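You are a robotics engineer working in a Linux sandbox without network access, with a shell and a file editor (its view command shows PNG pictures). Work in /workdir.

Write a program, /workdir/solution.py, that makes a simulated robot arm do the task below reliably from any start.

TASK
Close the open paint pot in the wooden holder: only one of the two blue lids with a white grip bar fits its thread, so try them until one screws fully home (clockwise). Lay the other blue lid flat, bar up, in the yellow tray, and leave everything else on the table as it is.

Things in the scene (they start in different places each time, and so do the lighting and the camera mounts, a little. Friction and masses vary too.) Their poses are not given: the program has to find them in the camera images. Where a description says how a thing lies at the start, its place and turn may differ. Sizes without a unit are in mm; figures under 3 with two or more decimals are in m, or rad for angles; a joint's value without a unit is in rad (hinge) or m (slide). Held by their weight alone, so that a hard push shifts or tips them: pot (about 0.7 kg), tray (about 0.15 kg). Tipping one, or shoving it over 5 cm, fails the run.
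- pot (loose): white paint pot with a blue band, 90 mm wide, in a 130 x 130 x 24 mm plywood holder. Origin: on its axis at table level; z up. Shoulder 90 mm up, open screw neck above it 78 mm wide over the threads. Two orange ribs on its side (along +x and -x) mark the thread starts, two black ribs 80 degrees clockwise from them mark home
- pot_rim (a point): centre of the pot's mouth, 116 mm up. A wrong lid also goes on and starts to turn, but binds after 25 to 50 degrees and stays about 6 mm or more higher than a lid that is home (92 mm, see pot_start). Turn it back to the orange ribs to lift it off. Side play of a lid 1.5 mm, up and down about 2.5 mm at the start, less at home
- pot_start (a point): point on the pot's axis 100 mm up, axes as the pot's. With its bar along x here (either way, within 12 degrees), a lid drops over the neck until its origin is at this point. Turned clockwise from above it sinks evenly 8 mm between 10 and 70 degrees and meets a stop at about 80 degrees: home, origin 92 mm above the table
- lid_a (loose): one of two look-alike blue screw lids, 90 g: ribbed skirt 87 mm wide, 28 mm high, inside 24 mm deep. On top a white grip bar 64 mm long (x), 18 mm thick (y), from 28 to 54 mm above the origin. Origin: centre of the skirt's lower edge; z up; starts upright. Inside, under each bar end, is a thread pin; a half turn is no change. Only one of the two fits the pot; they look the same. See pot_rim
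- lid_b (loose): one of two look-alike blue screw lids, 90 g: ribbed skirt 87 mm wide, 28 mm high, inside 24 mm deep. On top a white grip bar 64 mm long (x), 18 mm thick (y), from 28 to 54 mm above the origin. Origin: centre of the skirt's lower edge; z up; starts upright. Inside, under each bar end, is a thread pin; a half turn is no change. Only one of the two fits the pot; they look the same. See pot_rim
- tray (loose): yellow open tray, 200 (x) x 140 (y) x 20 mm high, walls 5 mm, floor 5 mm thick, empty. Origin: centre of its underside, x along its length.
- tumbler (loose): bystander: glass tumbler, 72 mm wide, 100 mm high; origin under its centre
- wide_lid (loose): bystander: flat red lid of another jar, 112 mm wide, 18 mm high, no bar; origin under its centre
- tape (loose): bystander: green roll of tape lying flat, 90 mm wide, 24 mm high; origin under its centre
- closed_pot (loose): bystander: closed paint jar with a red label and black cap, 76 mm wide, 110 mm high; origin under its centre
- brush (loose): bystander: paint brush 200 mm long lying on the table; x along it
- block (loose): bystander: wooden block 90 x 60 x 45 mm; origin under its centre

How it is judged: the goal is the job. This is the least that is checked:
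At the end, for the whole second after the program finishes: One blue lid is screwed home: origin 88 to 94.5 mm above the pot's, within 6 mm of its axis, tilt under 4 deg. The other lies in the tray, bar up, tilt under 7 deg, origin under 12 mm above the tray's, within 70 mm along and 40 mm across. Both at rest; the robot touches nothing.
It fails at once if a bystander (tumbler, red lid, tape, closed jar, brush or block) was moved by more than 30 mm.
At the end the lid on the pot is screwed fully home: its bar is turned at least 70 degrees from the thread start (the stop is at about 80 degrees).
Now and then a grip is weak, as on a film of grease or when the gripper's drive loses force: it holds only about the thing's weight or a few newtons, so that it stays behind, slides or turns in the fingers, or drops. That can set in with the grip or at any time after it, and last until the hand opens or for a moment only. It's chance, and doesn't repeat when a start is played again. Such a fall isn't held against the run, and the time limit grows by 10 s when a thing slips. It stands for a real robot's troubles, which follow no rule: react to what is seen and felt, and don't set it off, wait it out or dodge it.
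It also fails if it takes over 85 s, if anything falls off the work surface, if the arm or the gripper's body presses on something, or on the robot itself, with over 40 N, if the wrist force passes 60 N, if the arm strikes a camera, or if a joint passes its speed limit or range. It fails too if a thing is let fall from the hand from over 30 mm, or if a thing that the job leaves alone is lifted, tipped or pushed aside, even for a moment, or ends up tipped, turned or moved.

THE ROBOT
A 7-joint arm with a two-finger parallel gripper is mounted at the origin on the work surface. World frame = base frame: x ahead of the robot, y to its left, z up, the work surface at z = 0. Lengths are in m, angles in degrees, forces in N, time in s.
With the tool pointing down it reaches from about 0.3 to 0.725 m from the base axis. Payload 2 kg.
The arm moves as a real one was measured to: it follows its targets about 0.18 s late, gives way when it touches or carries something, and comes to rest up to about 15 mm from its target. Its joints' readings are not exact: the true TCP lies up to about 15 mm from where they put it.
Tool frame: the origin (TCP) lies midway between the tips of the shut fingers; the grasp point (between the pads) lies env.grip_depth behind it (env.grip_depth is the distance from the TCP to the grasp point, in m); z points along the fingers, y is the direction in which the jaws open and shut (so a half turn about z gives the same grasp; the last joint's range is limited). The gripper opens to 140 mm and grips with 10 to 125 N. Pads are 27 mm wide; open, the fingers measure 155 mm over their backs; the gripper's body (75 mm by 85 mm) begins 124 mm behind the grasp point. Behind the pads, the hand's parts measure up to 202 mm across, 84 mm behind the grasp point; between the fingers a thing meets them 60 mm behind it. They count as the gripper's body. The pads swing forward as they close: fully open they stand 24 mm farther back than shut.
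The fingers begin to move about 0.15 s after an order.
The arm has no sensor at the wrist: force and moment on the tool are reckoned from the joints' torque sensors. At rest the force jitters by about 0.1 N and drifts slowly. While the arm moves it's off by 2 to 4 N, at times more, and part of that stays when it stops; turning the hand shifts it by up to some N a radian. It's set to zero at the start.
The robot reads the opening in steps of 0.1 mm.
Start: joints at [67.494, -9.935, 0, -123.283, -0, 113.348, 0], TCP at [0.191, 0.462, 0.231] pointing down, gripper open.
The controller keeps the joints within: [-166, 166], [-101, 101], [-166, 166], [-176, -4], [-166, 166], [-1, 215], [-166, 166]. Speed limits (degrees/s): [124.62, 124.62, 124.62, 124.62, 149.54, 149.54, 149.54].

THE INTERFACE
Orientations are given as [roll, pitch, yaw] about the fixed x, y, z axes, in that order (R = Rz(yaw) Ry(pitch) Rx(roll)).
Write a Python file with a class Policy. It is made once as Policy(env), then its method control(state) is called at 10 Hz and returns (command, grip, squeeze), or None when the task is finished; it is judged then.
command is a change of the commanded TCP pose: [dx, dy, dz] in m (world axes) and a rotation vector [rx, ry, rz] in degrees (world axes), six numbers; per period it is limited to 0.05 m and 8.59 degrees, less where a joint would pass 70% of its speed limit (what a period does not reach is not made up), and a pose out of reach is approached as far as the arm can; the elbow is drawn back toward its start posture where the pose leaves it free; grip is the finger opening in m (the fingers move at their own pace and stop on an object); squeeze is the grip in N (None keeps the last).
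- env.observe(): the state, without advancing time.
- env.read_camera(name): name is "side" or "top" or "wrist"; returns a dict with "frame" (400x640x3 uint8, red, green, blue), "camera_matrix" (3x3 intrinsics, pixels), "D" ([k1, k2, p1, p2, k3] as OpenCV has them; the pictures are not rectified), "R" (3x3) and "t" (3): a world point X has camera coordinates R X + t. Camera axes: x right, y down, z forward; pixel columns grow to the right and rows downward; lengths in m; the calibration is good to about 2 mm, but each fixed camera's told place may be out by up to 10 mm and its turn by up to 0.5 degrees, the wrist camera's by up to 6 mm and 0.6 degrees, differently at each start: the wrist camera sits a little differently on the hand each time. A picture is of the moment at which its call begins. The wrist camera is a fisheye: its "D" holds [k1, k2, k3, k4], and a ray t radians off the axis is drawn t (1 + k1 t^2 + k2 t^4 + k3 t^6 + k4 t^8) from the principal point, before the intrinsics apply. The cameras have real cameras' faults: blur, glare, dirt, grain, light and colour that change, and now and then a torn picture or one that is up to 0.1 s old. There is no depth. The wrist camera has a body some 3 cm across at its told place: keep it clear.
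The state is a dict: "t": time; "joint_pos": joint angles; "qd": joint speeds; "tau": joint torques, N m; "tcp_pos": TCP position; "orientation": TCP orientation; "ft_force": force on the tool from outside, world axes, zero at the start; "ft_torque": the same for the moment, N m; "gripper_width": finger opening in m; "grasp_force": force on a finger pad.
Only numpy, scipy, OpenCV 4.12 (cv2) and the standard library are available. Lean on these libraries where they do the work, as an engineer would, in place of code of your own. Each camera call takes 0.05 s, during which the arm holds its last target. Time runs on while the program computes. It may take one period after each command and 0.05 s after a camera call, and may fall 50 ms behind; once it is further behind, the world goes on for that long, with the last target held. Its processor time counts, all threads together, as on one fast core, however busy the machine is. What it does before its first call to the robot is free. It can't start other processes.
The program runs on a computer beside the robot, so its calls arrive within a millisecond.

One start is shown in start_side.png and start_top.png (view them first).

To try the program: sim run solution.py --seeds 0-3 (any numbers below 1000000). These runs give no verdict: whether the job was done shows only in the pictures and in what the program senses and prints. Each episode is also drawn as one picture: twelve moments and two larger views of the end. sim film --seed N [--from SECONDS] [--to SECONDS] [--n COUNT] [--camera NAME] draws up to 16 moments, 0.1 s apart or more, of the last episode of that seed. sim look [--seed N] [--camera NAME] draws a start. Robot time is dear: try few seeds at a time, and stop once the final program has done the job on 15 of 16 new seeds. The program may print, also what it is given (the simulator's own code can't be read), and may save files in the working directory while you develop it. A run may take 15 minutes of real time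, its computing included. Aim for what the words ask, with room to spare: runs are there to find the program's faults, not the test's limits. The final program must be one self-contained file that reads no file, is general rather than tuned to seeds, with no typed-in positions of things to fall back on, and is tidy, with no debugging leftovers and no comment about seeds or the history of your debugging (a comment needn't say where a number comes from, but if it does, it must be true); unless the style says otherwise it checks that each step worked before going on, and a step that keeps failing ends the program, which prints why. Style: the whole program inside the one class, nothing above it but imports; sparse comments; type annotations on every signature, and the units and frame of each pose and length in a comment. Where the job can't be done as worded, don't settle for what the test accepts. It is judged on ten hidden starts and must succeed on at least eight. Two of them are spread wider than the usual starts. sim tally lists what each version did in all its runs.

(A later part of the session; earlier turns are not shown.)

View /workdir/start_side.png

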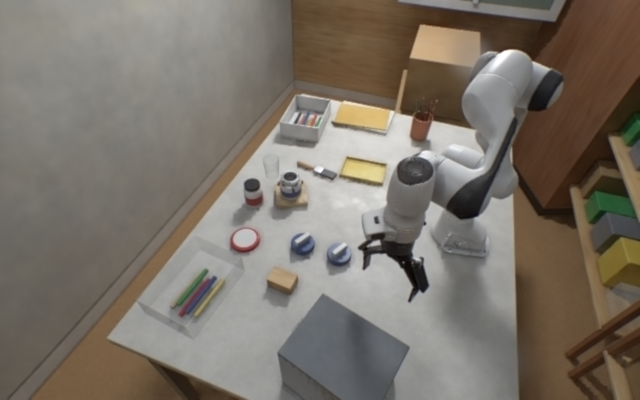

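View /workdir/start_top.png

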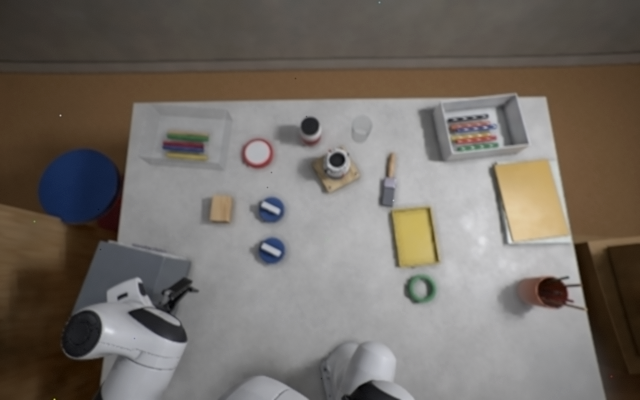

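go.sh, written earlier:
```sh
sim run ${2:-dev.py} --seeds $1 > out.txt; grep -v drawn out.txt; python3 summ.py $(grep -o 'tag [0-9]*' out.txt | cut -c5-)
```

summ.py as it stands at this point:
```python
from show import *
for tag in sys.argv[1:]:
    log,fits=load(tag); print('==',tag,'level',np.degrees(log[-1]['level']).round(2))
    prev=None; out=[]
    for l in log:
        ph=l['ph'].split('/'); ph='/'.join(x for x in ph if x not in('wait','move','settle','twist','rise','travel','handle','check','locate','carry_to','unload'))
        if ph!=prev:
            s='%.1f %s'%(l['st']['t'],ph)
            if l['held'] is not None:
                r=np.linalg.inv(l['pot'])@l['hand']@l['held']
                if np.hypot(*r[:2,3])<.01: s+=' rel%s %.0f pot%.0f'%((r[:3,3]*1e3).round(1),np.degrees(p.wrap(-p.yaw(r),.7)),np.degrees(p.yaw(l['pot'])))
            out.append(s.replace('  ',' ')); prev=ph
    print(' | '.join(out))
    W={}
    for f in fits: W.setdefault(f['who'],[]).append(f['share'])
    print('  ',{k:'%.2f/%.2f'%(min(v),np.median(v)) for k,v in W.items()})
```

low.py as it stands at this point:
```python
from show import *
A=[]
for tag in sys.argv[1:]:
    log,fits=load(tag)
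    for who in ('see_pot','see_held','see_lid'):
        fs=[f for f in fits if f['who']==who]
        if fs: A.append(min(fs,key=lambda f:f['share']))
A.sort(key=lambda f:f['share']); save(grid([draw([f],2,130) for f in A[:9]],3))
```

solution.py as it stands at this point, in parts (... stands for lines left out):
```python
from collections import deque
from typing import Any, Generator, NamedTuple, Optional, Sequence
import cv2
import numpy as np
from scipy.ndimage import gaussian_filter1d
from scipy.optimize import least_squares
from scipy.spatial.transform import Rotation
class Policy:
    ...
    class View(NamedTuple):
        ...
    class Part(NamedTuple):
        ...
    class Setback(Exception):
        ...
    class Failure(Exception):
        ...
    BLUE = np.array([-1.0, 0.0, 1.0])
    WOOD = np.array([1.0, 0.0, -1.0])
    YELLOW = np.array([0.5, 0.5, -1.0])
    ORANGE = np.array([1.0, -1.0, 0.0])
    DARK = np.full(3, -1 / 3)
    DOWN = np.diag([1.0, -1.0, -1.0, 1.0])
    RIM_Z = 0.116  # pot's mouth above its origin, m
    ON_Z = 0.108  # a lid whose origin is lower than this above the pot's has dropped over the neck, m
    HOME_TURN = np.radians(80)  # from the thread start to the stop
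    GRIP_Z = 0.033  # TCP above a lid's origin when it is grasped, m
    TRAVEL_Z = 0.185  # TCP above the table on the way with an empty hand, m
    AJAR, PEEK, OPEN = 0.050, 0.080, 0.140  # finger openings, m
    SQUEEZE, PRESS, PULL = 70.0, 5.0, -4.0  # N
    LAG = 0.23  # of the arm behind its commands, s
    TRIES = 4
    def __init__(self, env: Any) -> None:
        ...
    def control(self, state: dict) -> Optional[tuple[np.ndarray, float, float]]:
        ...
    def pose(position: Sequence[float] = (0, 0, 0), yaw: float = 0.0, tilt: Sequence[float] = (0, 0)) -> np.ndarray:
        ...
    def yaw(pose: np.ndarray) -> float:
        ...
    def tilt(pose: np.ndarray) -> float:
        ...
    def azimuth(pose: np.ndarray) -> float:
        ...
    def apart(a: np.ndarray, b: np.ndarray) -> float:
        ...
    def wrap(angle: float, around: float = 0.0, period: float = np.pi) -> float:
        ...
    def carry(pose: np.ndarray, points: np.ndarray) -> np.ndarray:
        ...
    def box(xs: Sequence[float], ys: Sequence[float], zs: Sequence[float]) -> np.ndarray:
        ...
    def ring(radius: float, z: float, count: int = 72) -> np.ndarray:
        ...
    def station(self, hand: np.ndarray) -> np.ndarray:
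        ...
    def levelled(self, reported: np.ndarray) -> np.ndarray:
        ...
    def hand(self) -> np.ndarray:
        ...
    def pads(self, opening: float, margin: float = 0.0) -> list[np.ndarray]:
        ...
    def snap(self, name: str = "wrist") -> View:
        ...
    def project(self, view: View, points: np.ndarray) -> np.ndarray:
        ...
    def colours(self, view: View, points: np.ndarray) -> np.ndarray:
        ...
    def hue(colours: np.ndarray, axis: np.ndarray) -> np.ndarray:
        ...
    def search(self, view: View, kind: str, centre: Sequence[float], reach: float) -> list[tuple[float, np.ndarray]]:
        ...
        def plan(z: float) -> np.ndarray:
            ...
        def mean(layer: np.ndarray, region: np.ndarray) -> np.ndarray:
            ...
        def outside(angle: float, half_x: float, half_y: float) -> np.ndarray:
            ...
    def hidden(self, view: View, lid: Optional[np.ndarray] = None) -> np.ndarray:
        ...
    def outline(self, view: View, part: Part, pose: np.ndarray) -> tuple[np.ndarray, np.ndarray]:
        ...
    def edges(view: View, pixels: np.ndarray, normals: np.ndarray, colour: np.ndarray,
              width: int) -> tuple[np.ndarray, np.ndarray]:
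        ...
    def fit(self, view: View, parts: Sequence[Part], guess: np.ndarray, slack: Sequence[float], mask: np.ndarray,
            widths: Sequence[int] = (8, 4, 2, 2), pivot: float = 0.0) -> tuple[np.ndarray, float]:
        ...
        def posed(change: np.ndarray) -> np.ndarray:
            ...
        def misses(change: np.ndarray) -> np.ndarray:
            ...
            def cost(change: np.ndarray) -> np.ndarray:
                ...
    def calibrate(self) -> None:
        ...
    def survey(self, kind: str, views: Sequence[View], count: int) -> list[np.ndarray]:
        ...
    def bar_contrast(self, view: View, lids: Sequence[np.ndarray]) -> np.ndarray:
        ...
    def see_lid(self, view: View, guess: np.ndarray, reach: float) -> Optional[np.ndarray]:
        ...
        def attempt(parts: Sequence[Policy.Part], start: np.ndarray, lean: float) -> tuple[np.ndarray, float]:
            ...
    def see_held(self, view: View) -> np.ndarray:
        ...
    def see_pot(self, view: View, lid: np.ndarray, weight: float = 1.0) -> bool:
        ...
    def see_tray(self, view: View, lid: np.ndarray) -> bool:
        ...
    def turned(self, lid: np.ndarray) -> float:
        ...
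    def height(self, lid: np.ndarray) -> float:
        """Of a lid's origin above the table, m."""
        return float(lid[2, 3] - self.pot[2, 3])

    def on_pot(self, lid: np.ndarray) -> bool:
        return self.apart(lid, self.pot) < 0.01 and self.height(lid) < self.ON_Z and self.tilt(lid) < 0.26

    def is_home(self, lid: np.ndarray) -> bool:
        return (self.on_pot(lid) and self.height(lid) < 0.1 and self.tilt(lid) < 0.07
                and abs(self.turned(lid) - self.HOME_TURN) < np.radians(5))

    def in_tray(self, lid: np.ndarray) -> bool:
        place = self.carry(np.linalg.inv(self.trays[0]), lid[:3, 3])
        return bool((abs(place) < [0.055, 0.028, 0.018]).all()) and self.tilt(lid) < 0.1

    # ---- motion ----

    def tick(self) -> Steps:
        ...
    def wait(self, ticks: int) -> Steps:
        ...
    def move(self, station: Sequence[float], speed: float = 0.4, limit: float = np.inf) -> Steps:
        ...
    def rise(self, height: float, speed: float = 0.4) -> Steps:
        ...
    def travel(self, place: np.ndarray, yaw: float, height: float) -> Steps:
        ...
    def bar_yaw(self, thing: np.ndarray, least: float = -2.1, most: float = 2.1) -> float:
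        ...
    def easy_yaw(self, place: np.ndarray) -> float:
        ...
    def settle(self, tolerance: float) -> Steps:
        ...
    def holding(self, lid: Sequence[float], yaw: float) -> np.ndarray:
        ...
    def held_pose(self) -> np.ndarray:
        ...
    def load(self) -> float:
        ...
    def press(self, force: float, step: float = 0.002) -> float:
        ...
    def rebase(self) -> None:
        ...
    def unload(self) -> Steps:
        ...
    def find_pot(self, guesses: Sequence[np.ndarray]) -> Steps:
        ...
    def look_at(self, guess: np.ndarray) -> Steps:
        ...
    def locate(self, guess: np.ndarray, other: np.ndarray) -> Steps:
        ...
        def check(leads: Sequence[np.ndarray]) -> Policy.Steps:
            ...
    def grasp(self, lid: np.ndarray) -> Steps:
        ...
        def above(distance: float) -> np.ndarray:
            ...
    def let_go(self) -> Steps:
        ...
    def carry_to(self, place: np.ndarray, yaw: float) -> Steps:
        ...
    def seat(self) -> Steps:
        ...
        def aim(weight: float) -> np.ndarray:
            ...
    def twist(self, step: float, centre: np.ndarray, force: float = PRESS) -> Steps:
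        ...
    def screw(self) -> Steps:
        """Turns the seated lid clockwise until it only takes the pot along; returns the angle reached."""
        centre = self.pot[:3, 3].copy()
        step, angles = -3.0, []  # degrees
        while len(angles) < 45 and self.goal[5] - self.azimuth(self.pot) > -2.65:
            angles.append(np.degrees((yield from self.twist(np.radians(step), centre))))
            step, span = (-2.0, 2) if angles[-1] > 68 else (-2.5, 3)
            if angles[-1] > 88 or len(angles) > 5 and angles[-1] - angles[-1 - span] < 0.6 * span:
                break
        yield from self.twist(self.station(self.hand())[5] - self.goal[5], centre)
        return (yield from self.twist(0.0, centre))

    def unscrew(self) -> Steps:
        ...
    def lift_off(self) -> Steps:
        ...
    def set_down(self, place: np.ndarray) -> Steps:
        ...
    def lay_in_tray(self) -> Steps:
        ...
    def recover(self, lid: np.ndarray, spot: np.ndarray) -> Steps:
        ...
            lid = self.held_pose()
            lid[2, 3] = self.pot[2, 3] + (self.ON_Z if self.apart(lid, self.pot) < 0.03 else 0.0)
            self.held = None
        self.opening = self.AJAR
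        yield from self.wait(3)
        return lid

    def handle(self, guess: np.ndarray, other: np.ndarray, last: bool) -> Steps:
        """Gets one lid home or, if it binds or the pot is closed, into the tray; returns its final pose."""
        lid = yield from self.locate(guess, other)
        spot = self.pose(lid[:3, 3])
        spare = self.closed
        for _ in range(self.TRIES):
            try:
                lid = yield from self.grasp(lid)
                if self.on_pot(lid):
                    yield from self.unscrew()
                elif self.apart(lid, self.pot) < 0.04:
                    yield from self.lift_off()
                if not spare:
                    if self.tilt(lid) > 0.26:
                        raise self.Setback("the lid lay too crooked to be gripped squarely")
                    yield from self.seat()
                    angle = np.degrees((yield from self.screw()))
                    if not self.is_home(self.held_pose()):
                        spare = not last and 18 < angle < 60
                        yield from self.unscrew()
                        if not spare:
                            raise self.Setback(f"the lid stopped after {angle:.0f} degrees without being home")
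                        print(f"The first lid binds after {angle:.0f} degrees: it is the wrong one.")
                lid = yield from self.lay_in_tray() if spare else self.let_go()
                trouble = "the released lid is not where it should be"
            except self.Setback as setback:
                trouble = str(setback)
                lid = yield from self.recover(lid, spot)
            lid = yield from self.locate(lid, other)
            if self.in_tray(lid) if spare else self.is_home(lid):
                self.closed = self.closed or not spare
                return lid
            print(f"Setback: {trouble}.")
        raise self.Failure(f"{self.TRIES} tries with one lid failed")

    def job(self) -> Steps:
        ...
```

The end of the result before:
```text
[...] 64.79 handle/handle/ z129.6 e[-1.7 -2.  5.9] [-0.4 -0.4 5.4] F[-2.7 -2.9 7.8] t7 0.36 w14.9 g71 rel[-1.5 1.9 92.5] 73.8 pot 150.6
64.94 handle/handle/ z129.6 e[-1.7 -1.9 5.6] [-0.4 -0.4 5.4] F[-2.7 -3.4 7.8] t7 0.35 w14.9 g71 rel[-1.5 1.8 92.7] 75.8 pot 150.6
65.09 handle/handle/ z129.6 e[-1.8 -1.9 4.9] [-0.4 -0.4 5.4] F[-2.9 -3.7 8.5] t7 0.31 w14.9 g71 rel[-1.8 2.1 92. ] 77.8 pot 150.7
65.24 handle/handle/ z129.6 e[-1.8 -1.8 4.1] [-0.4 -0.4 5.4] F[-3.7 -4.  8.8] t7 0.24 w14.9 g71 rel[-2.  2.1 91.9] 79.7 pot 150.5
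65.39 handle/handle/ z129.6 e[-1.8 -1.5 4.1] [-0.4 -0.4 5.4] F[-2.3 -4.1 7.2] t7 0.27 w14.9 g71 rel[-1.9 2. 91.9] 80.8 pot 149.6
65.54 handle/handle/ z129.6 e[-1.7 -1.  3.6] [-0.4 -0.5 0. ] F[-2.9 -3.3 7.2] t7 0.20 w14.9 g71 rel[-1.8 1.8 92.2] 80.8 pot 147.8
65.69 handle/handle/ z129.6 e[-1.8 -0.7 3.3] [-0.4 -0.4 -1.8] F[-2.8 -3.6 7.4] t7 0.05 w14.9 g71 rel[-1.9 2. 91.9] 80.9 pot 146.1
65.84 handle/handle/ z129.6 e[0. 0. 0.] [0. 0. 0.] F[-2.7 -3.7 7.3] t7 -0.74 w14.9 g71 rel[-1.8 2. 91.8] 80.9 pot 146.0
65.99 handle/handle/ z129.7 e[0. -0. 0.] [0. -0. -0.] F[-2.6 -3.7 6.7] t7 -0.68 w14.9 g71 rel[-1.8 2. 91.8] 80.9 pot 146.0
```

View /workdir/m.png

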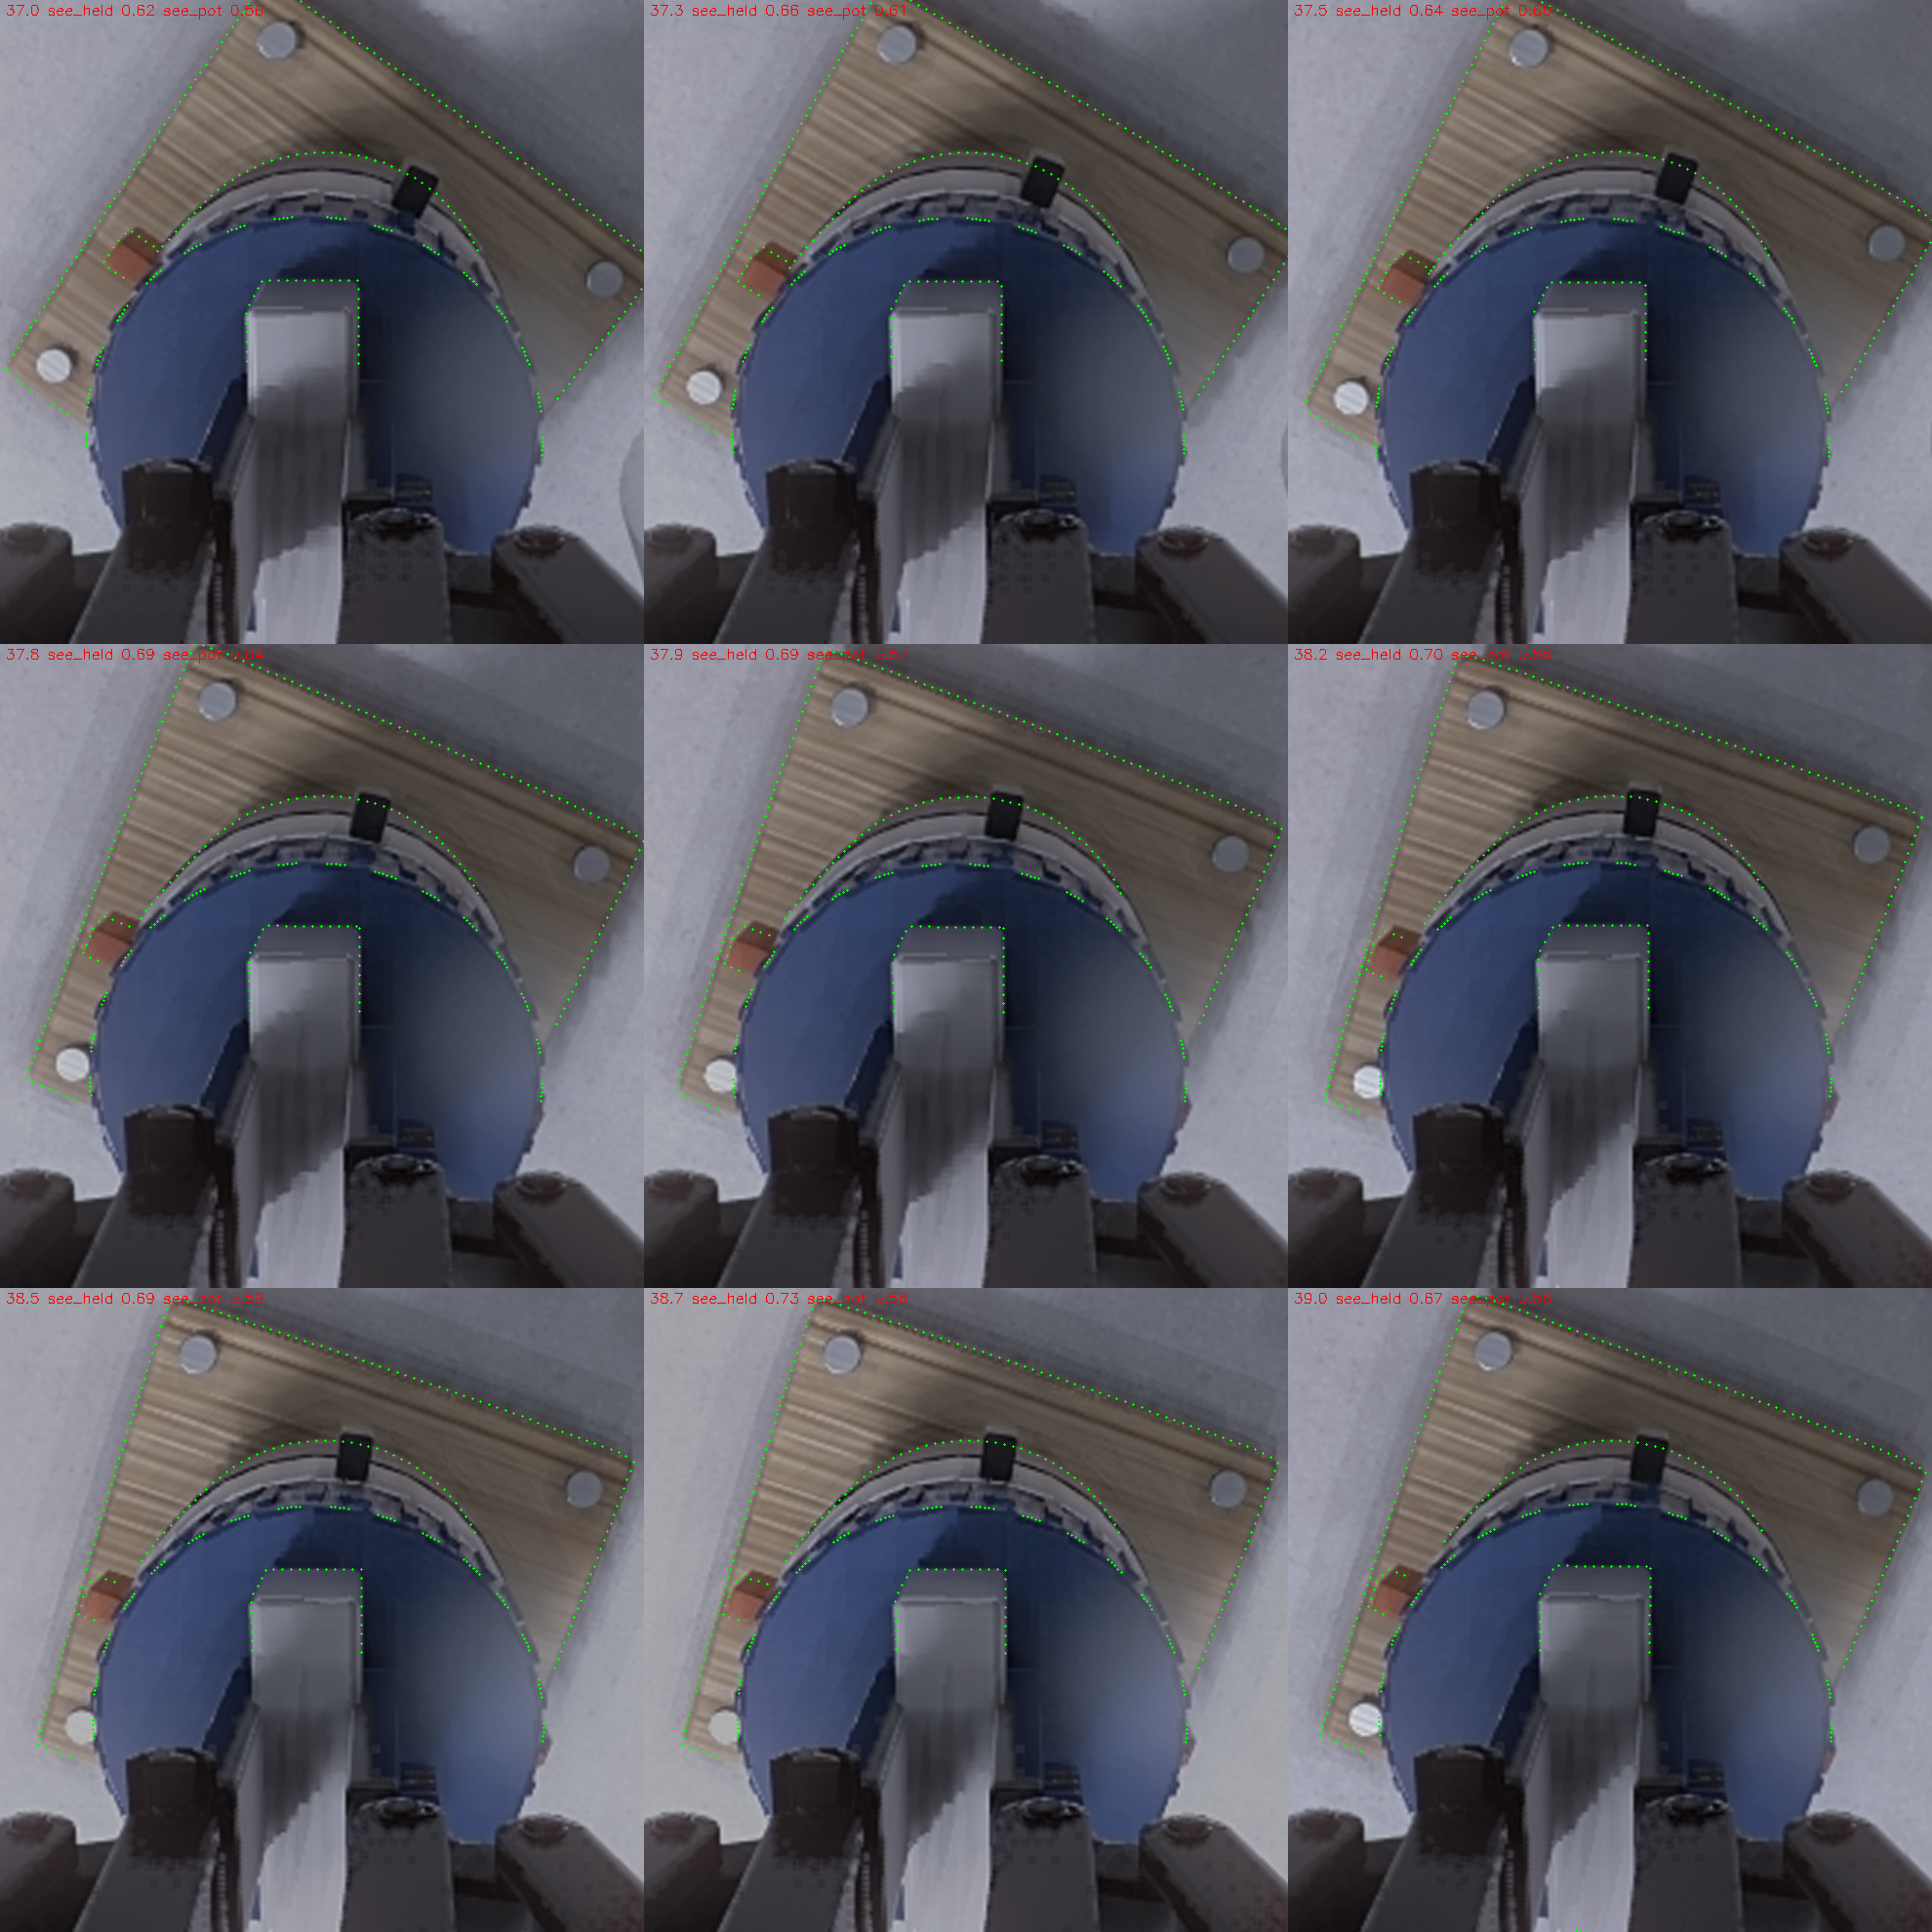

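```bash
cd /workdir; python3 - <<'E'
s=open('solution.py').read()
def rep(a,b):
    global s
    assert s.count(a)==1,a
    s=s.replace(a,b)
def cut(a,b,new):
    global s
    i=s.index(a); j=s.index(b,i) if b else len(s); s=s[:i]+new+s[j:]
cut("    def is_home(","    def in_tray(",'''    def screwed_down(self, lid: np.ndarray) -> bool:
        """Whether a lid is deeper in the thread than the wrong one can get."""
        return self.on_pot(lid) and self.height(lid) < 0.1 and self.turned(lid) > np.radians(60)

    def is_home(self, lid: np.ndarray) -> bool:
        return (self.screwed_down(lid) and self.tilt(lid) < 0.07
                and abs(self.turned(lid) - self.HOME_TURN) < np.radians(5))

''')
rep('''        """Turns the seated lid clockwise until it only takes the pot along; returns the angle reached."""''','''        """Turns the seated lid clockwise until it only takes the pot along."""''')
rep("        return (yield from self.twist(0.0, centre))","        yield from self.twist(0.0, centre)")
rep("step, angles = -3.0, []  # degrees","step, angles = -2.5, []  # degrees")
rep("step, span = (-2.0, 2) if angles[-1] > 68 else (-2.5, 3)","step, span = (-2.0, 2) if angles[-1] > 74 else (-2.5, 3)")
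cut("    def handle(","    def job(",'''    def take_off(self, lid: np.ndarray) -> Steps:
        """Frees the lid just grasped at this pose from the pot, if it is on it."""
        if self.on_pot(lid):
            yield from self.unscrew()
        elif self.apart(lid, self.pot) < 0.04:
            yield from self.lift_off()

    def try_on_pot(self, lid: np.ndarray, last: bool) -> Steps:
        """Screws on the lid just grasped at this pose; returns False, with the lid lifted off, if it binds."""
        if not self.screwed_down(lid):
            yield from self.take_off(lid)
            if self.tilt(lid) > 0.1 and not self.on_pot(lid):
                raise self.Setback("the lid lay too crooked to be gripped squarely")
            yield from self.seat()
        yield from self.screw()
        if self.screwed_down(self.held_pose()):
            return True
        angle = np.degrees(self.turned(self.held_pose()))
        yield from self.unscrew()
        if last or not 18 < angle < 60:
            raise self.Setback(f"the lid jammed after {angle:.0f} degrees")
        print(f"The first lid binds after {angle:.0f} degrees: it is the wrong one.")
        return False

    def handle(self, guess: np.ndarray, other: np.ndarray, last: bool) -> Steps:
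        """Gets one lid home or, if it binds or the pot is closed, into the tray; returns its final pose."""
        lid = yield from self.locate(guess, other)
        spot = self.pose(lid[:3, 3])
        spare = self.closed
        for _ in range(self.TRIES):
            try:
                lid = yield from self.grasp(lid)
                if spare:
                    yield from self.take_off(lid)
                else:
                    spare = not (yield from self.try_on_pot(lid, last))
                lid = yield from self.lay_in_tray() if spare else self.let_go()
                trouble = "the released lid is not " + ("flat in the tray" if spare else "fully home")
            except self.Setback as setback:
                trouble = str(setback)
                lid = yield from self.recover(lid, spot)
            lid = yield from self.locate(lid, other)
            if self.in_tray(lid) if spare else self.is_home(lid):
                self.closed = self.closed or not spare
                return lid
            print(f"Setback: {trouble}.")
        raise self.Failure(f"{self.TRIES} tries with one lid failed, the last because {trouble}")

''')
open('solution.py','w').write(s)
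E
sed -i "s/'handle','check'/'handle','try_on_pot','take_off','check'/" summ.py; sed -i "s/('see_pot','see_held','see_lid')/('see_pot','see_held')/" low.py; sed -n '/# ---- motion/,$p' solution.py;  bash go.sh 20-27
```

```text
    # ---- motion ----

    def tick(self) -> Steps:
        """Sends one command toward the goal; an integrator takes out the error that joint friction leaves."""
        now = self.state["t"]
        times, goals = (np.array(column) for column in zip(*self.history))
        due = np.array([np.interp(now - self.LAG + np.array([-0.1, 0, 0, 0.1]), times, column).mean()
                        for column in goals.T])
        error = due - self.station(self.hand())
        error[5] = self.wrap(error[5], 0.0, 2 * np.pi)
        limit = np.array([0.004] * 3 + [0.015] * 3)
        error = np.clip(error, -limit, limit) * self.servo
        sweep = abs(goals[-1] - goals[max(-3, -len(goals))])
        error[:3] /= 1 + (np.linalg.norm(sweep[:3]) / 0.008) ** 2  # the lag is not known well enough at speed
        error[5] /= 1 + (sweep[5] / 0.03) ** 2
        outward = self.goal[:2] / np.linalg.norm(self.goal[:2])
        error[:2] += 1.5 * (error[:2] @ outward) * outward  # the arm sticks most when it stretches or folds
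        self.trim = np.clip(self.trim + 0.22 * error, -20 * limit, 20 * limit)
        target = self.goal + self.trim + 0.4 * error
        turn = self.pose(yaw=target[5], tilt=target[3:5]) @ self.pose(yaw=self.sent[5], tilt=self.sent[3:5]).T
        command = np.concatenate([target[:3] - self.sent[:3], Rotation.from_matrix(turn[:3, :3]).as_rotvec(True)])
        self.sent = target
        self.history.append((self.env.observe()["t"], self.goal.copy()))
        yield command
        if self.held is not None and self.state["gripper_width"] < 0.008:
            raise self.Setback("the lid slipped out of the fingers")

    def wait(self, ticks: int) -> Steps:
        for _ in range(ticks):
            yield from self.tick()

    def move(self, station: Sequence[float], speed: float = 0.4, limit: float = np.inf) -> Steps:
        """Glides straight to a station at no more than `speed` (m/s), unless pushed up by more than `limit` (N)."""
        origin = self.goal.copy()
        change = np.asarray(station) - origin
        distance = np.linalg.norm(change[:3])
        swing = self.wrap(np.arctan2(station[1], station[0]) - np.arctan2(origin[1], origin[0]), 0.0, 2 * np.pi)
        turn = max(abs(change[5]), abs(change[5] - swing), 3 * np.linalg.norm(change[3:5]))
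        duration = max(1.5 * distance / speed, np.sqrt(5 * distance), 1.5 * turn / 1.35, 0.1)
        ticks = int(np.ceil(duration * 10))
        for share in np.arange(1, ticks + 1) / ticks:
            self.goal = origin + change * share ** 2 * (3 - 2 * share)
            yield from self.tick()
            if self.load() > limit:
                raise self.Setback("the hand ran into something")

    def rise(self, height: float, speed: float = 0.4) -> Steps:
        """Goes straight up until the TCP is at least this high above the table (m)."""
        z = self.pot[2, 3] + height
        if self.goal[2] < z - 0.002:
            yield from self.move([*self.goal[:2], z, *self.goal[3:]], speed)

    def travel(self, place: np.ndarray, yaw: float, height: float) -> Steps:
        """Goes up, then across to above a pose, with the TCP `height` (m) above the table."""
        speed = 0.4 if self.held is None else 0.3
        yield from self.rise(height, speed)
        yield from self.move([*place[:2, 3], self.pot[2, 3] + height, 0, 0, yaw], speed)

    def bar_yaw(self, thing: np.ndarray, least: float = -2.1, most: float = 2.1) -> float:
        """The hand yaw along a thing's x axis that is the shortest turn away, within limits about the azimuth."""
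        azimuth = self.azimuth(thing)
        wanted = np.clip(self.goal[5], azimuth + least + np.pi / 2, azimuth + most - np.pi / 2)
        return self.wrap(self.yaw(thing), wanted)

    def easy_yaw(self, place: np.ndarray) -> float:
        """The nearest hand yaw that keeps the last joint well within its range above a pose."""
        return float(np.clip(self.goal[5], self.azimuth(place) - 1.7, self.azimuth(place) + 1.7))

    def settle(self, tolerance: float) -> Steps:
        yield from self.wait(3)
        for _ in range(10):
            if np.linalg.norm(self.goal[:3] - self.state["tcp_pos"]) < tolerance:
                return
            yield from self.tick()

    def holding(self, lid: Sequence[float], yaw: float) -> np.ndarray:
        """The station that puts the held lid's origin at `lid` (m, world), with the hand upright at this yaw."""
        offset = self.carry(self.pose(yaw=yaw) @ self.DOWN, self.held[:3, 3])
        return np.array([*(np.asarray(lid) - offset), 0, 0, yaw])

    def held_pose(self) -> np.ndarray:
        return self.hand() @ self.held

    def load(self) -> float:
        """Upward push on the hand, N."""
        return float(self.state["ft_force"][2] - self.rest)

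    def press(self, force: float, step: float = 0.002) -> float:
        """Height change (m, at most `step`) that brings the upward push on the hand toward `force`."""
        return float(np.clip(0.0005 * (self.load() - force), -step, step))

    def rebase(self) -> None:
        """Makes the present station the goal, without changing the command."""
        self.goal = self.station(self.hand())
        self.trim = self.sent - self.goal
        self.history = deque([(self.state["t"], self.goal.copy())], maxlen=10)
        self.servo[:] = 1

    def unload(self) -> Steps:
        """Stops pressing down, so that the hand neither sinks when it opens nor lags when it rises."""
        self.rebase()
        self.trim[2] = max(self.trim[2], min(self.trim[2] + 0.002 * self.load() + 0.002, 0.0))
        yield from self.wait(2)

    # ---- the job ----

    def find_pot(self, guesses: Sequence[np.ndarray]) -> Steps:
        """Measures the open pot from above; its axis also shows how the hand is really tilted."""
        marks = self.box((-0.05, -0.048, 0.048, 0.05), (-0.001, 0.001), (0.09,))
        for guess in guesses[:self.TRIES]:
            yield from self.travel(guess, self.azimuth(guess), 0.2)
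            yield from self.wait(4)
            for _ in range(self.TRIES):
                view = self.snap()
                for _, rough in self.search(view, "pot", guess[:3, 3], 0.06)[:1]:
                    pot, share = self.fit(view, [*self.pot_parts[:2], self.mouth], rough,
                                          [0.01] * 3 + [0.02, 0.02, 0.1], self.hidden(view), (10, 6, 4, 2, 2), 0.09)
                    choices = [pot, pot @ self.pose(yaw=np.pi / 2)]
                    ribs = self.colours(view, np.array([self.carry(choice, marks) for choice in choices]))
                    orange = self.hue(ribs, self.ORANGE).mean(axis=1)
                    if share > 0.4 and np.ptp(orange) > 0.06 and self.tilt(pot) < 0.07:
                        lean = Rotation.from_rotvec(np.cross(pot[:3, 2], [0, 0, 1]))
                        self.level = Rotation.from_rotvec([0, 0, -self.azimuth(guess)]).apply(lean.as_rotvec())
                        tcp = view.hand[:3, 3]
                        self.pot = self.pose(tcp + lean.apply(pot[:3, 3] - tcp), self.yaw(choices[orange.argmax()]))
                        self.shift = self.pot[:3, 3] - guess[:3, 3]
                        return
                yield from self.wait(2)
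        raise self.Failure("the open pot was not found")

    def look_at(self, guess: np.ndarray) -> Steps:
        """Goes above a supposed lid and returns its pose, or None."""
        self.opening = self.PEEK
        yield from self.travel(guess, self.bar_yaw(guess), max(self.TRAVEL_Z, self.height(guess) + 0.1))
        for _ in range(3):
            yield from self.wait(2)
            view = self.snap()
            lid = self.see_lid(view, guess, 0.045)
            if lid is not None:
                if self.apart(lid, self.pot) < 0.04:
                    self.see_pot(view, lid)
                elif self.apart(lid, self.trays[0]) < 0.1:
                    self.see_tray(view, lid)
                return lid
        return None

    def locate(self, guess: np.ndarray, other: np.ndarray) -> Steps:
        """Finds a lid, other than the one at `other`: where expected, else nearby, else anywhere on the table."""
        def check(leads: Sequence[np.ndarray]) -> Policy.Steps:
            for lead in [lead for lead in leads if self.apart(lead, other) > 0.06
                         and 0.28 < np.hypot(*lead[:2, 3]) < 0.76][:2]:
                seen = yield from self.look_at(lead)
                if seen is not None and self.apart(seen, other) > 0.05:
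                    return seen
            return None

        lid = yield from check([guess])
        if lid is None:
            self.opening = self.OPEN
            yield from self.rise(0.3)
            yield from self.wait(2)
            view = self.snap()
            nearby = self.search(view, "lid", [*self.goal[:2], self.pot[2, 3]], 0.3)
            nearby += self.search(view, "lid", self.pot[:3, 3] + [0, 0, self.ON_Z], 0.03)
            lid = yield from check([pose for score, pose in sorted(nearby, key=lambda item: -item[0]) if score > 0.25])
        if lid is None:
            yield from self.rise(self.start[2])
            yield from self.move(self.start)
            lid = yield from check(self.survey("lid", [self.snap("top"), self.snap("side")], 3))
        if lid is None:
            raise self.Failure("a lid is not to be found lying bar up within reach")
        return lid

    def grasp(self, lid: np.ndarray) -> Steps:
        """Takes a lid by its bar, from above it; returns the lid's pose as last seen."""
        def above(distance: float) -> np.ndarray:
            place = self.carry(lid, np.array([0, 0, distance]))
            return np.array([*place, -lid[1, 2], lid[0, 2], self.wrap(self.yaw(lid), yaw)])

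        yaw = self.bar_yaw(lid, *((-0.9 - self.turned(lid), 2.4 - self.turned(lid)) if self.on_pot(lid) else ()))
        yield from self.move(above(0.075))
        yield from self.wait(4 if self.tilt(lid) < 0.05 else 8)
        closer = self.see_lid(self.snap(), lid, 0.02)
        if closer is not None and np.linalg.norm((closer - lid)[:3, 3]) < 0.012:
            lid = closer
        self.opening = self.AJAR
        self.rest = float(self.state["ft_force"][2])
        yield from self.move(above(self.GRIP_Z), 0.08, 12.0)
        yield from self.settle(0.0022)
        self.opening = 0.0
        yield from self.wait(5)
        if not 0.01 < self.state["gripper_width"] < 0.021 or self.state["grasp_force"] < self.SQUEEZE / 2:
            raise self.Setback("the fingers did not close firmly on the bar")
        held = np.linalg.inv(self.hand()) @ lid
        self.held = self.pose((held[0, 3], 0, held[2, 3])) @ self.DOWN
        self.see_held(self.snap())
        return lid

    def let_go(self) -> Steps:
        """Releases the supported lid and returns its pose."""
        lid = self.held_pose()
        yield from self.unload()
        self.held = None
        self.opening = self.AJAR
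        yield from self.wait(4)
        return lid

    def carry_to(self, place: np.ndarray, yaw: float) -> Steps:
        """Carries the held lid to above a pose, high enough to clear the pot, which is taller once it is closed."""
        clear = 0.175 if self.closed else 0.145
        yield from self.rise(clear + self.held[2, 3], 0.3)
        self.see_held(self.snap())
        yield from self.travel(place, yaw, clear + self.held[2, 3])

    def seat(self) -> Steps:
        """Lowers the held lid over the neck at the thread start, steering by the wrist camera."""
        def aim(weight: float) -> np.ndarray:
            view = self.snap()
            self.see_pot(view, self.see_held(view), weight)
            return self.holding(self.pot[:3, 3] + [0, 0, 0.134], self.wrap(self.yaw(self.pot), yaw))

        yaw = self.bar_yaw(self.pot, -0.9, 2.4)
        yield from self.carry_to(self.pot, yaw)
        yield from self.wait(3)
        yield from self.move(aim(1.0))
        yield from self.wait(2)
        self.servo[2] = 0
        free, stuck = [self.state["ft_force"][2]], 0
        for _ in range(65):
            height = self.height(self.held_pose())
            if height > self.RIM_Z + 0.007 and len(free) < 8:
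                free.append(self.state["ft_force"][2])
            self.rest = float(np.median(free))
            touching = self.load() > 2.5
            if touching and height < self.ON_Z - 0.002:
                return
            z = self.goal[2] + self.press(4.0, 0.002)
            self.goal = aim(0.5)
            self.goal[2] = z
            stuck = stuck + 1 if height > self.ON_Z and (touching or stuck) else 0
            if stuck > 4:  # resting on the rim: circle ever wider
                self.goal[:2] += min(0.0003 * stuck, 0.007) * np.array([np.cos(0.7 * stuck), np.sin(0.7 * stuck)])
            yield from self.tick()
        raise self.Setback("the lid did not drop over the neck")

    def twist(self, step: float, centre: np.ndarray, force: float = PRESS) -> Steps:
        """Turns the held lid anticlockwise by `step` about `centre` (m, world), pressing down with `force`.

        Returns how far the lid is then seen to stand from the thread start.
        """
        self.servo[:] = [0.5, 0.5, 0, 0, 0, 0]
        z = self.goal[2] + self.press(force, 0.004) + 0.005 * step
        self.goal = self.holding(centre, self.goal[5] + step)
        self.goal[2] = z
        for _ in range(2 * self.TRIES):
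            yield from self.tick()
            if self.state["gripper_width"] > 0.021:
                raise self.Setback("the lid turned in the fingers")
            view = self.snap()
            lid = self.see_held(view)
            if self.see_pot(view, lid):
                return self.turned(lid)
        raise self.Setback("the pot was lost from sight")

    def screw(self) -> Steps:
        """Turns the seated lid clockwise until it only takes the pot along."""
        centre = self.pot[:3, 3].copy()
        step, angles = -2.5, []  # degrees
        while len(angles) < 45 and self.goal[5] - self.azimuth(self.pot) > -2.65:
            angles.append(np.degrees((yield from self.twist(np.radians(step), centre))))
            step, span = (-2.0, 2) if angles[-1] > 74 else (-2.5, 3)
            if angles[-1] > 88 or len(angles) > 5 and angles[-1] - angles[-1 - span] < 0.6 * span:
                break
        yield from self.twist(self.station(self.hand())[5] - self.goal[5], centre)
        yield from self.twist(0.0, centre)

    def unscrew(self) -> Steps:
        """Turns the held lid back to the thread start and lifts it clear of the neck."""
        centre = self.pot[:3, 3].copy()
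        if self.goal[3:5].any():
            yield from self.move([*self.holding(centre, self.goal[5])[:2], self.goal[2], 0, 0, self.goal[5]])
        force, angles = self.PULL, []  # pulling keeps the pins from catching on the thread's lower flank
        for _ in range(35):
            angles.append(self.turned(self.held_pose()))
            if abs(angles[-1]) < np.radians(4):
                break
            if len(angles) > 5 and angles[-4] - angles[-1] < np.radians(2):  # the pot turns along: hold it down
                force, angles = self.PRESS + self.PULL - force, angles[-1:]
            ahead = self.goal[5] - self.station(self.hand())[5]
            yield from self.twist(np.clip(angles[-1] - ahead + np.radians(1), -0.07, 0.06), centre, force)
        else:
            raise self.Setback("the lid did not turn back")
        self.goal[5] = self.wrap(self.yaw(self.pot), self.goal[5])
        yield from self.lift_off()

    def lift_off(self) -> Steps:
        """Lifts the held lid slowly off the neck, and puts it back if the pot comes along."""
        low = self.station(self.hand())[2]
        self.servo[:] = [1, 1, 0, 0, 0, 0]
        for _ in range(30):
            lid = self.held_pose()
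            if self.height(lid) - 0.044 * self.tilt(lid) > self.RIM_Z + 0.004:
                self.rebase()
                return
            if self.load() < -8:
                break
            self.goal[2] += 0.003
            yield from self.tick()
        yield from self.move([*self.goal[:2], low - self.trim[2], *self.goal[3:]], 0.05)
        yield from self.wait(3)
        yield from self.let_go()
        raise self.Setback("the lid caught in the thread")

    def set_down(self, place: np.ndarray) -> Steps:
        """Lowers the held lid onto the surface at a pose, releases it there and returns its pose."""
        yield from self.move(self.holding(place[:3, 3] + [0, 0, 0.018], self.goal[5]), 0.2)
        yield from self.wait(2)
        self.rest = float(self.state["ft_force"][2])
        self.servo[2] = 0
        for _ in range(20):
            if self.load() > 3.5:
                break
            self.goal[2] -= 0.0025
            yield from self.tick()
        return (yield from self.let_go())

    def lay_in_tray(self) -> Steps:
        while self.trays:
            yield from self.carry_to(self.trays[0], self.easy_yaw(self.trays[0]))
            for _ in range(self.TRIES):
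                yield from self.wait(2)
                view = self.snap()
                if self.see_tray(view, self.see_held(view)):
                    return (yield from self.set_down(self.trays[0] @ self.pose((0, 0, 0.005))))
            self.trays.pop(0)
        raise self.Failure("the tray was not found")

    def recover(self, lid: np.ndarray, spot: np.ndarray) -> Steps:
        """Empties the hand after a setback and returns where the lid probably is. `spot` is a free place."""
        self.rebase()
        if self.held is not None and self.state["gripper_width"] > 0.008:
            try:
                if self.on_pot(self.held_pose()):
                    return (yield from self.let_go())
                yield from self.carry_to(spot, self.easy_yaw(spot))
                return (yield from self.set_down(spot))
            except self.Setback:
                self.rebase()
        if self.held is not None:
            lid = self.held_pose()
            lid[2, 3] = self.pot[2, 3] + (self.ON_Z if self.apart(lid, self.pot) < 0.03 else 0.0)
            self.held = None
        self.opening = self.AJAR
        yield from self.wait(3)
        return lid

    def take_off(self, lid: np.ndarray) -> Steps:
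        """Frees the lid just grasped at this pose from the pot, if it is on it."""
        if self.on_pot(lid):
            yield from self.unscrew()
        elif self.apart(lid, self.pot) < 0.04:
            yield from self.lift_off()

    def try_on_pot(self, lid: np.ndarray, last: bool) -> Steps:
        """Screws on the lid just grasped at this pose; returns False, with the lid lifted off, if it binds."""
        if not self.screwed_down(lid):
            yield from self.take_off(lid)
            if self.tilt(lid) > 0.1 and not self.on_pot(lid):
                raise self.Setback("the lid lay too crooked to be gripped squarely")
            yield from self.seat()
        yield from self.screw()
        if self.screwed_down(self.held_pose()):
            return True
        angle = np.degrees(self.turned(self.held_pose()))
        yield from self.unscrew()
        if last or not 18 < angle < 60:
            raise self.Setback(f"the lid jammed after {angle:.0f} degrees")
        print(f"The first lid binds after {angle:.0f} degrees: it is the wrong one.")
        return False

    def handle(self, guess: np.ndarray, other: np.ndarray, last: bool) -> Steps:
        """Gets one lid home or, if it binds or the pot is closed, into the tray; returns its final pose."""
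        lid = yield from self.locate(guess, other)
        spot = self.pose(lid[:3, 3])
        spare = self.closed
        for _ in range(self.TRIES):
            try:
                lid = yield from self.grasp(lid)
                if spare:
                    yield from self.take_off(lid)
                else:
                    spare = not (yield from self.try_on_pot(lid, last))
                lid = yield from self.lay_in_tray() if spare else self.let_go()
                trouble = "the released lid is not " + ("flat in the tray" if spare else "fully home")
            except self.Setback as setback:
                trouble = str(setback)
                lid = yield from self.recover(lid, spot)
            lid = yield from self.locate(lid, other)
            if self.in_tray(lid) if spare else self.is_home(lid):
                self.closed = self.closed or not spare
                return lid
            print(f"Setback: {trouble}.")
        raise self.Failure(f"{self.TRIES} tries with one lid failed, the last because {trouble}")

    def job(self) -> Steps:
        self.calibrate()
        views = [self.snap("top"), self.snap("side")]
        yield from self.find_pot(self.survey("pot", views, 1))
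        self.trays = self.survey("tray", views, 1)
        lids = self.survey("lid", views, 2)
        if len(lids) < 2 or not self.trays:
            raise self.Failure("the fixed cameras do not show two lids and a tray")
        first = yield from self.handle(lids[0], lids[1], last=False)
        yield from self.handle(lids[1], first, last=True)
seed 20: ran (50.66 s, 0.86 s of it while the program computed)
  peaks (forces smoothed over 0.04 s; joint_speed as a share of its limit): {'wrist_N': 8.6, 'joint_speed': 0.51}
  printed:
    tag 768158952
    The first lid binds after 35 degrees: it is the wrong one.
    Done: one lid is screwed home and the other lies in the tray.
seed 21: ran (38.13 s, 0.92 s of it while the program computed)
  peaks (forces smoothed over 0.04 s; joint_speed as a share of its limit): {'wrist_N': 6.91, 'joint_speed': 0.4}
  printed:
    tag 768164834
    Done: one lid is screwed home and the other lies in the tray.
seed 22: ran (52.37 s, 0.77 s of it while the program computed)
  peaks (forces smoothed over 0.04 s; joint_speed as a share of its limit): {'wrist_N': 6.7, 'joint_speed': 0.45}
  printed:
    tag 814740557
    The first lid binds after 35 degrees: it is the wrong one.
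    Done: one lid is screwed home and the other lies in the tray.
seed 23: ran (55.82 s, 1.37 s of it while the program computed)
  peaks (forces smoothed over 0.04 s; joint_speed as a share of its limit): {'wrist_N': 7.12, 'joint_speed': 0.52}
  printed:
    tag 074247607
    The first lid binds after 35 degrees: it is the wrong one.
    Done: one lid is screwed home and the other lies in the tray.
seed 24: ran (46.58 s, 0.72 s of it while the program computed)
  peaks (forces smoothed over 0.04 s; joint_speed as a share of its limit): {'wrist_N': 8.13, 'joint_speed': 0.28}
  printed:
    tag 764545821
    Setback: the lid slipped out of the fingers.
    Setback: the fingers did not close firmly on the bar.
    Done: one lid is screwed home and the other lies in the tray.
seed 25: ran (40.83 s, 0.78 s of it while the program computed)
  peaks (forces smoothed over 0.04 s; joint_speed as a share of its limit): {'wrist_N': 7.72, 'joint_speed': 0.41}
  printed:
    tag 801931527
    Done: one lid is screwed home and the other lies in the tray.
seed 26: ran (37.31 s, 0.91 s of it while the program computed)
  peaks (forces smoothed over 0.04 s; joint_speed as a share of its limit): {'wrist_N': 6.68, 'joint_speed': 0.5}
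  printed:
    tag 278938573
    Done: one lid is screwed home and the other lies in the tray.
seed 27: ran (46.89 s, 1.14 s of it while the program computed)
  peaks (forces smoothed over 0.04 s; joint_speed as a share of its limit): {'wrist_N': 7.01, 'joint_speed': 0.49}
  printed:
    tag 491585441
    Setback: the lid slipped out of the fingers.
    Setback: the fingers did not close firmly on the bar.
    Done: one lid is screwed home and the other lies in the tray.
8 run
== 768158952 level [1.6  1.85 0.  ]
0.0 find_pot | 3.1 look_at | 6.2 grasp | 9.1 seat | 17.5 screw rel[ 0.2 0.2 99.5] 1 pot13 | 20.4 unscrew rel[ 1.6 -1.3 98.3] 35 pot4 | 22.1 unscrew/lift_off rel[ 1.4  1.8 107.9] 2 pot4 | 22.9 lay_in_tray rel[ -3.5  0.9 122.9] 2 pot4 | 25.5 lay_in_tray/set_down | 27.9 lay_in_tray/set_down/let_go | 28.4 look_at | 32.2 grasp | 35.5 seat | 41.9 screw rel[ 0.6  1.6 101. ] 1 pot4 | 47.5 let_go rel[ 1.2 -2. 93.2] 81 pot-1 | 48.1 look_at | 49.0 
   {'calibrate': '1.00/1.00', 'find_pot': '0.73/0.73', 'attempt': '0.70/0.84', 'see_held': '0.60/0.71', 'see_pot': '0.37/0.64', 'see_tray': '0.71/0.71'}
== 768164834 level [0.69 0.99 0.  ]
0.0 find_pot | 2.7 look_at | 4.3 grasp | 7.6 seat | 14.2 screw rel[-0.3 0.2 97.9] 0 pot158 | 19.8 let_go rel[ 0.2 -0.3 91.4] 80 pot153 | 20.5 look_at | 23.2 grasp | 26.8 lay_in_tray | 31.9 lay_in_tray/set_down | 34.5 lay_in_tray/set_down/let_go | 35.1 look_at | 36.4 
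   {'calibrate': '1.00/1.00', 'find_pot': '0.70/0.70', 'attempt': '0.49/0.74', 'see_held': '0.32/0.68', 'see_pot': '0.60/0.72', 'see_tray': '0.71/0.75'}
== 814740557 level [0.82 0.78 0.  ]
0.0 find_pot | 3.1 look_at | 5.8 grasp | 9.5 seat | 17.6 screw rel[ 0.1 -0.5 98. ] 1 pot24 | 20.9 unscrew rel[ 2.2 -1.3 96.2] 35 pot14 | 22.5 unscrew/lift_off rel[ 0.4  1.5 103.5] 2 pot14 | 23.5 lay_in_tray rel[ -2.3  2.6 123.4] 0 pot14 | 25.3 lay_in_tray/set_down | 27.9 lay_in_tray/set_down/let_go | 28.5 look_at | 32.4 grasp | 35.7 seat | 43.4 screw rel[ 0.2 -0.6 97.2] 0 pot14 | 49.2 let_go rel[ 0.2 -1.9 89.8] 80 pot8 | 49.8 look_at | 50.8 
   {'calibrate': '0.94/0.94', 'find_pot': '0.62/0.62', 'attempt': '0.77/0.83', 'see_held': '0.59/0.71', 'see_pot': '0.47/0.65', 'see_tray': '0.89/0.94'}
== 074247607 level [0.92 1.24 0.  ]
0.0 find_pot | 3.6 look_at | 7.1 grasp | 13.5 seat | 20.7 screw rel[-0.1 -0.6 99. ] 1 pot160 | 23.7 unscrew rel[-1.7 1.2 97. ] 35 pot152 | 25.3 unscrew/lift_off rel[ 1.  -0.8 106.3] 3 pot152 | 26.1 lay_in_tray rel[ 4.4  1.1 121.2] 2 pot152 | 28.3 lay_in_tray/set_down | 30.9 lay_in_tray/set_down/let_go | 31.5 look_at | 35.9 grasp | 39.3 seat | 47.1 screw rel[ 0.5 -0.4 98.6] 1 pot152 | 52.8 let_go rel[-0.2 1. 92.2] 80 pot146 | 53.4 look_at | 54.3 
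   {'calibrate': '0.52/0.98', 'find_pot': '0.62/0.62', 'attempt': '0.68/0.76', 'see_held': '0.62/0.68', 'see_pot': '0.51/0.69', 'see_tray': '0.66/0.73'}
== 764545821 level [1.05 0.72 0.  ]
0.0 find_pot | 2.7 look_at | 4.7 grasp | 7.8 seat | 15.3 screw rel[ 0.5 -0.1 98.1] 0 pot12 | 21.1 let_go rel[ 0.9 -1.9 92.9] 80 pot6 | 21.8 look_at | 24.1 grasp | 27.1 lay_in_tray | 27.7 recover | 28.0 look_at | 29.0 grasp | 32.9 recover | 33.2 look_at | 34.4 grasp | 37.3 lay_in_tray | 40.7 lay_in_tray/set_down | 43.2 lay_in_tray/set_down/let_go | 43.9 look_at | 45.0 
   {'calibrate': '0.92/0.96', 'find_pot': '0.50/0.50', 'attempt': '0.68/0.75', 'see_held': '0.62/0.72', 'see_pot': '0.24/0.59', 'see_tray': '0.47/0.59'}
== 801931527 level [1.59 1.2  0.  ]
0.0 find_pot | 3.2 look_at | 6.0 grasp | 9.0 seat | 16.9 screw rel[-0.6 -0.7 99. ] 1 pot1 | 23.0 let_go rel[ 0.9 -1.8 92. ] 80 pot-10 | 23.7 look_at | 27.8 grasp | 30.9 lay_in_tray | 34.9 lay_in_tray/set_down | 37.5 lay_in_tray/set_down/let_go | 38.1 look_at | 39.3 
   {'calibrate': '1.00/1.00', 'find_pot': '0.66/0.66', 'attempt': '0.75/0.82', 'see_held': '0.39/0.60', 'see_pot': '0.52/0.70', 'see_tray': '0.93/0.95'}
== 278938573 level [1.42 1.4  0.  ]
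0.0 find_pot | 3.0 look_at | 5.1 grasp | 8.1 seat | 15.7 screw rel[ 0.7 1.7 99.5] 0 pot28 | 21.4 let_go rel[ 0.4 -2.5 93.5] 81 pot23 | 22.0 look_at | 24.5 grasp | 27.4 lay_in_tray | 31.4 lay_in_tray/set_down | 33.9 lay_in_tray/set_down/let_go | 34.5 look_at | 35.8 
   {'calibrate': '0.00/1.00', 'find_pot': '0.60/0.60', 'attempt': '0.73/0.80', 'see_held': '0.51/0.63', 'see_pot': '0.57/0.72', 'see_tray': '0.85/0.90'}
== 491585441 level [1.18 0.98 0.  ]
0.0 find_pot | 2.8 look_at | 5.4 grasp | 8.4 seat | 9.1 recover | 9.4 look_at | 10.5 grasp | 14.4 recover | 14.7 look_at | 15.8 grasp | 18.8 seat | 25.4 screw rel[ 0.  0.1 101.8] 0 pot-3 | 31.1 let_go rel[-0.7 -0.9 94.4] 80 pot-7 | 31.8 look_at | 34.1 grasp | 37.1 lay_in_tray | 40.7 lay_in_tray/set_down | 43.5 lay_in_tray/set_down/let_go | 44.1 look_at | 45.4 
   {'calibrate': '1.00/1.00', 'find_pot': '0.66/0.66', 'attempt': '0.72/0.84', 'see_held': '0.56/0.70', 'see_pot': '0.45/0.58', 'see_tray': '0.95/0.97'}
```

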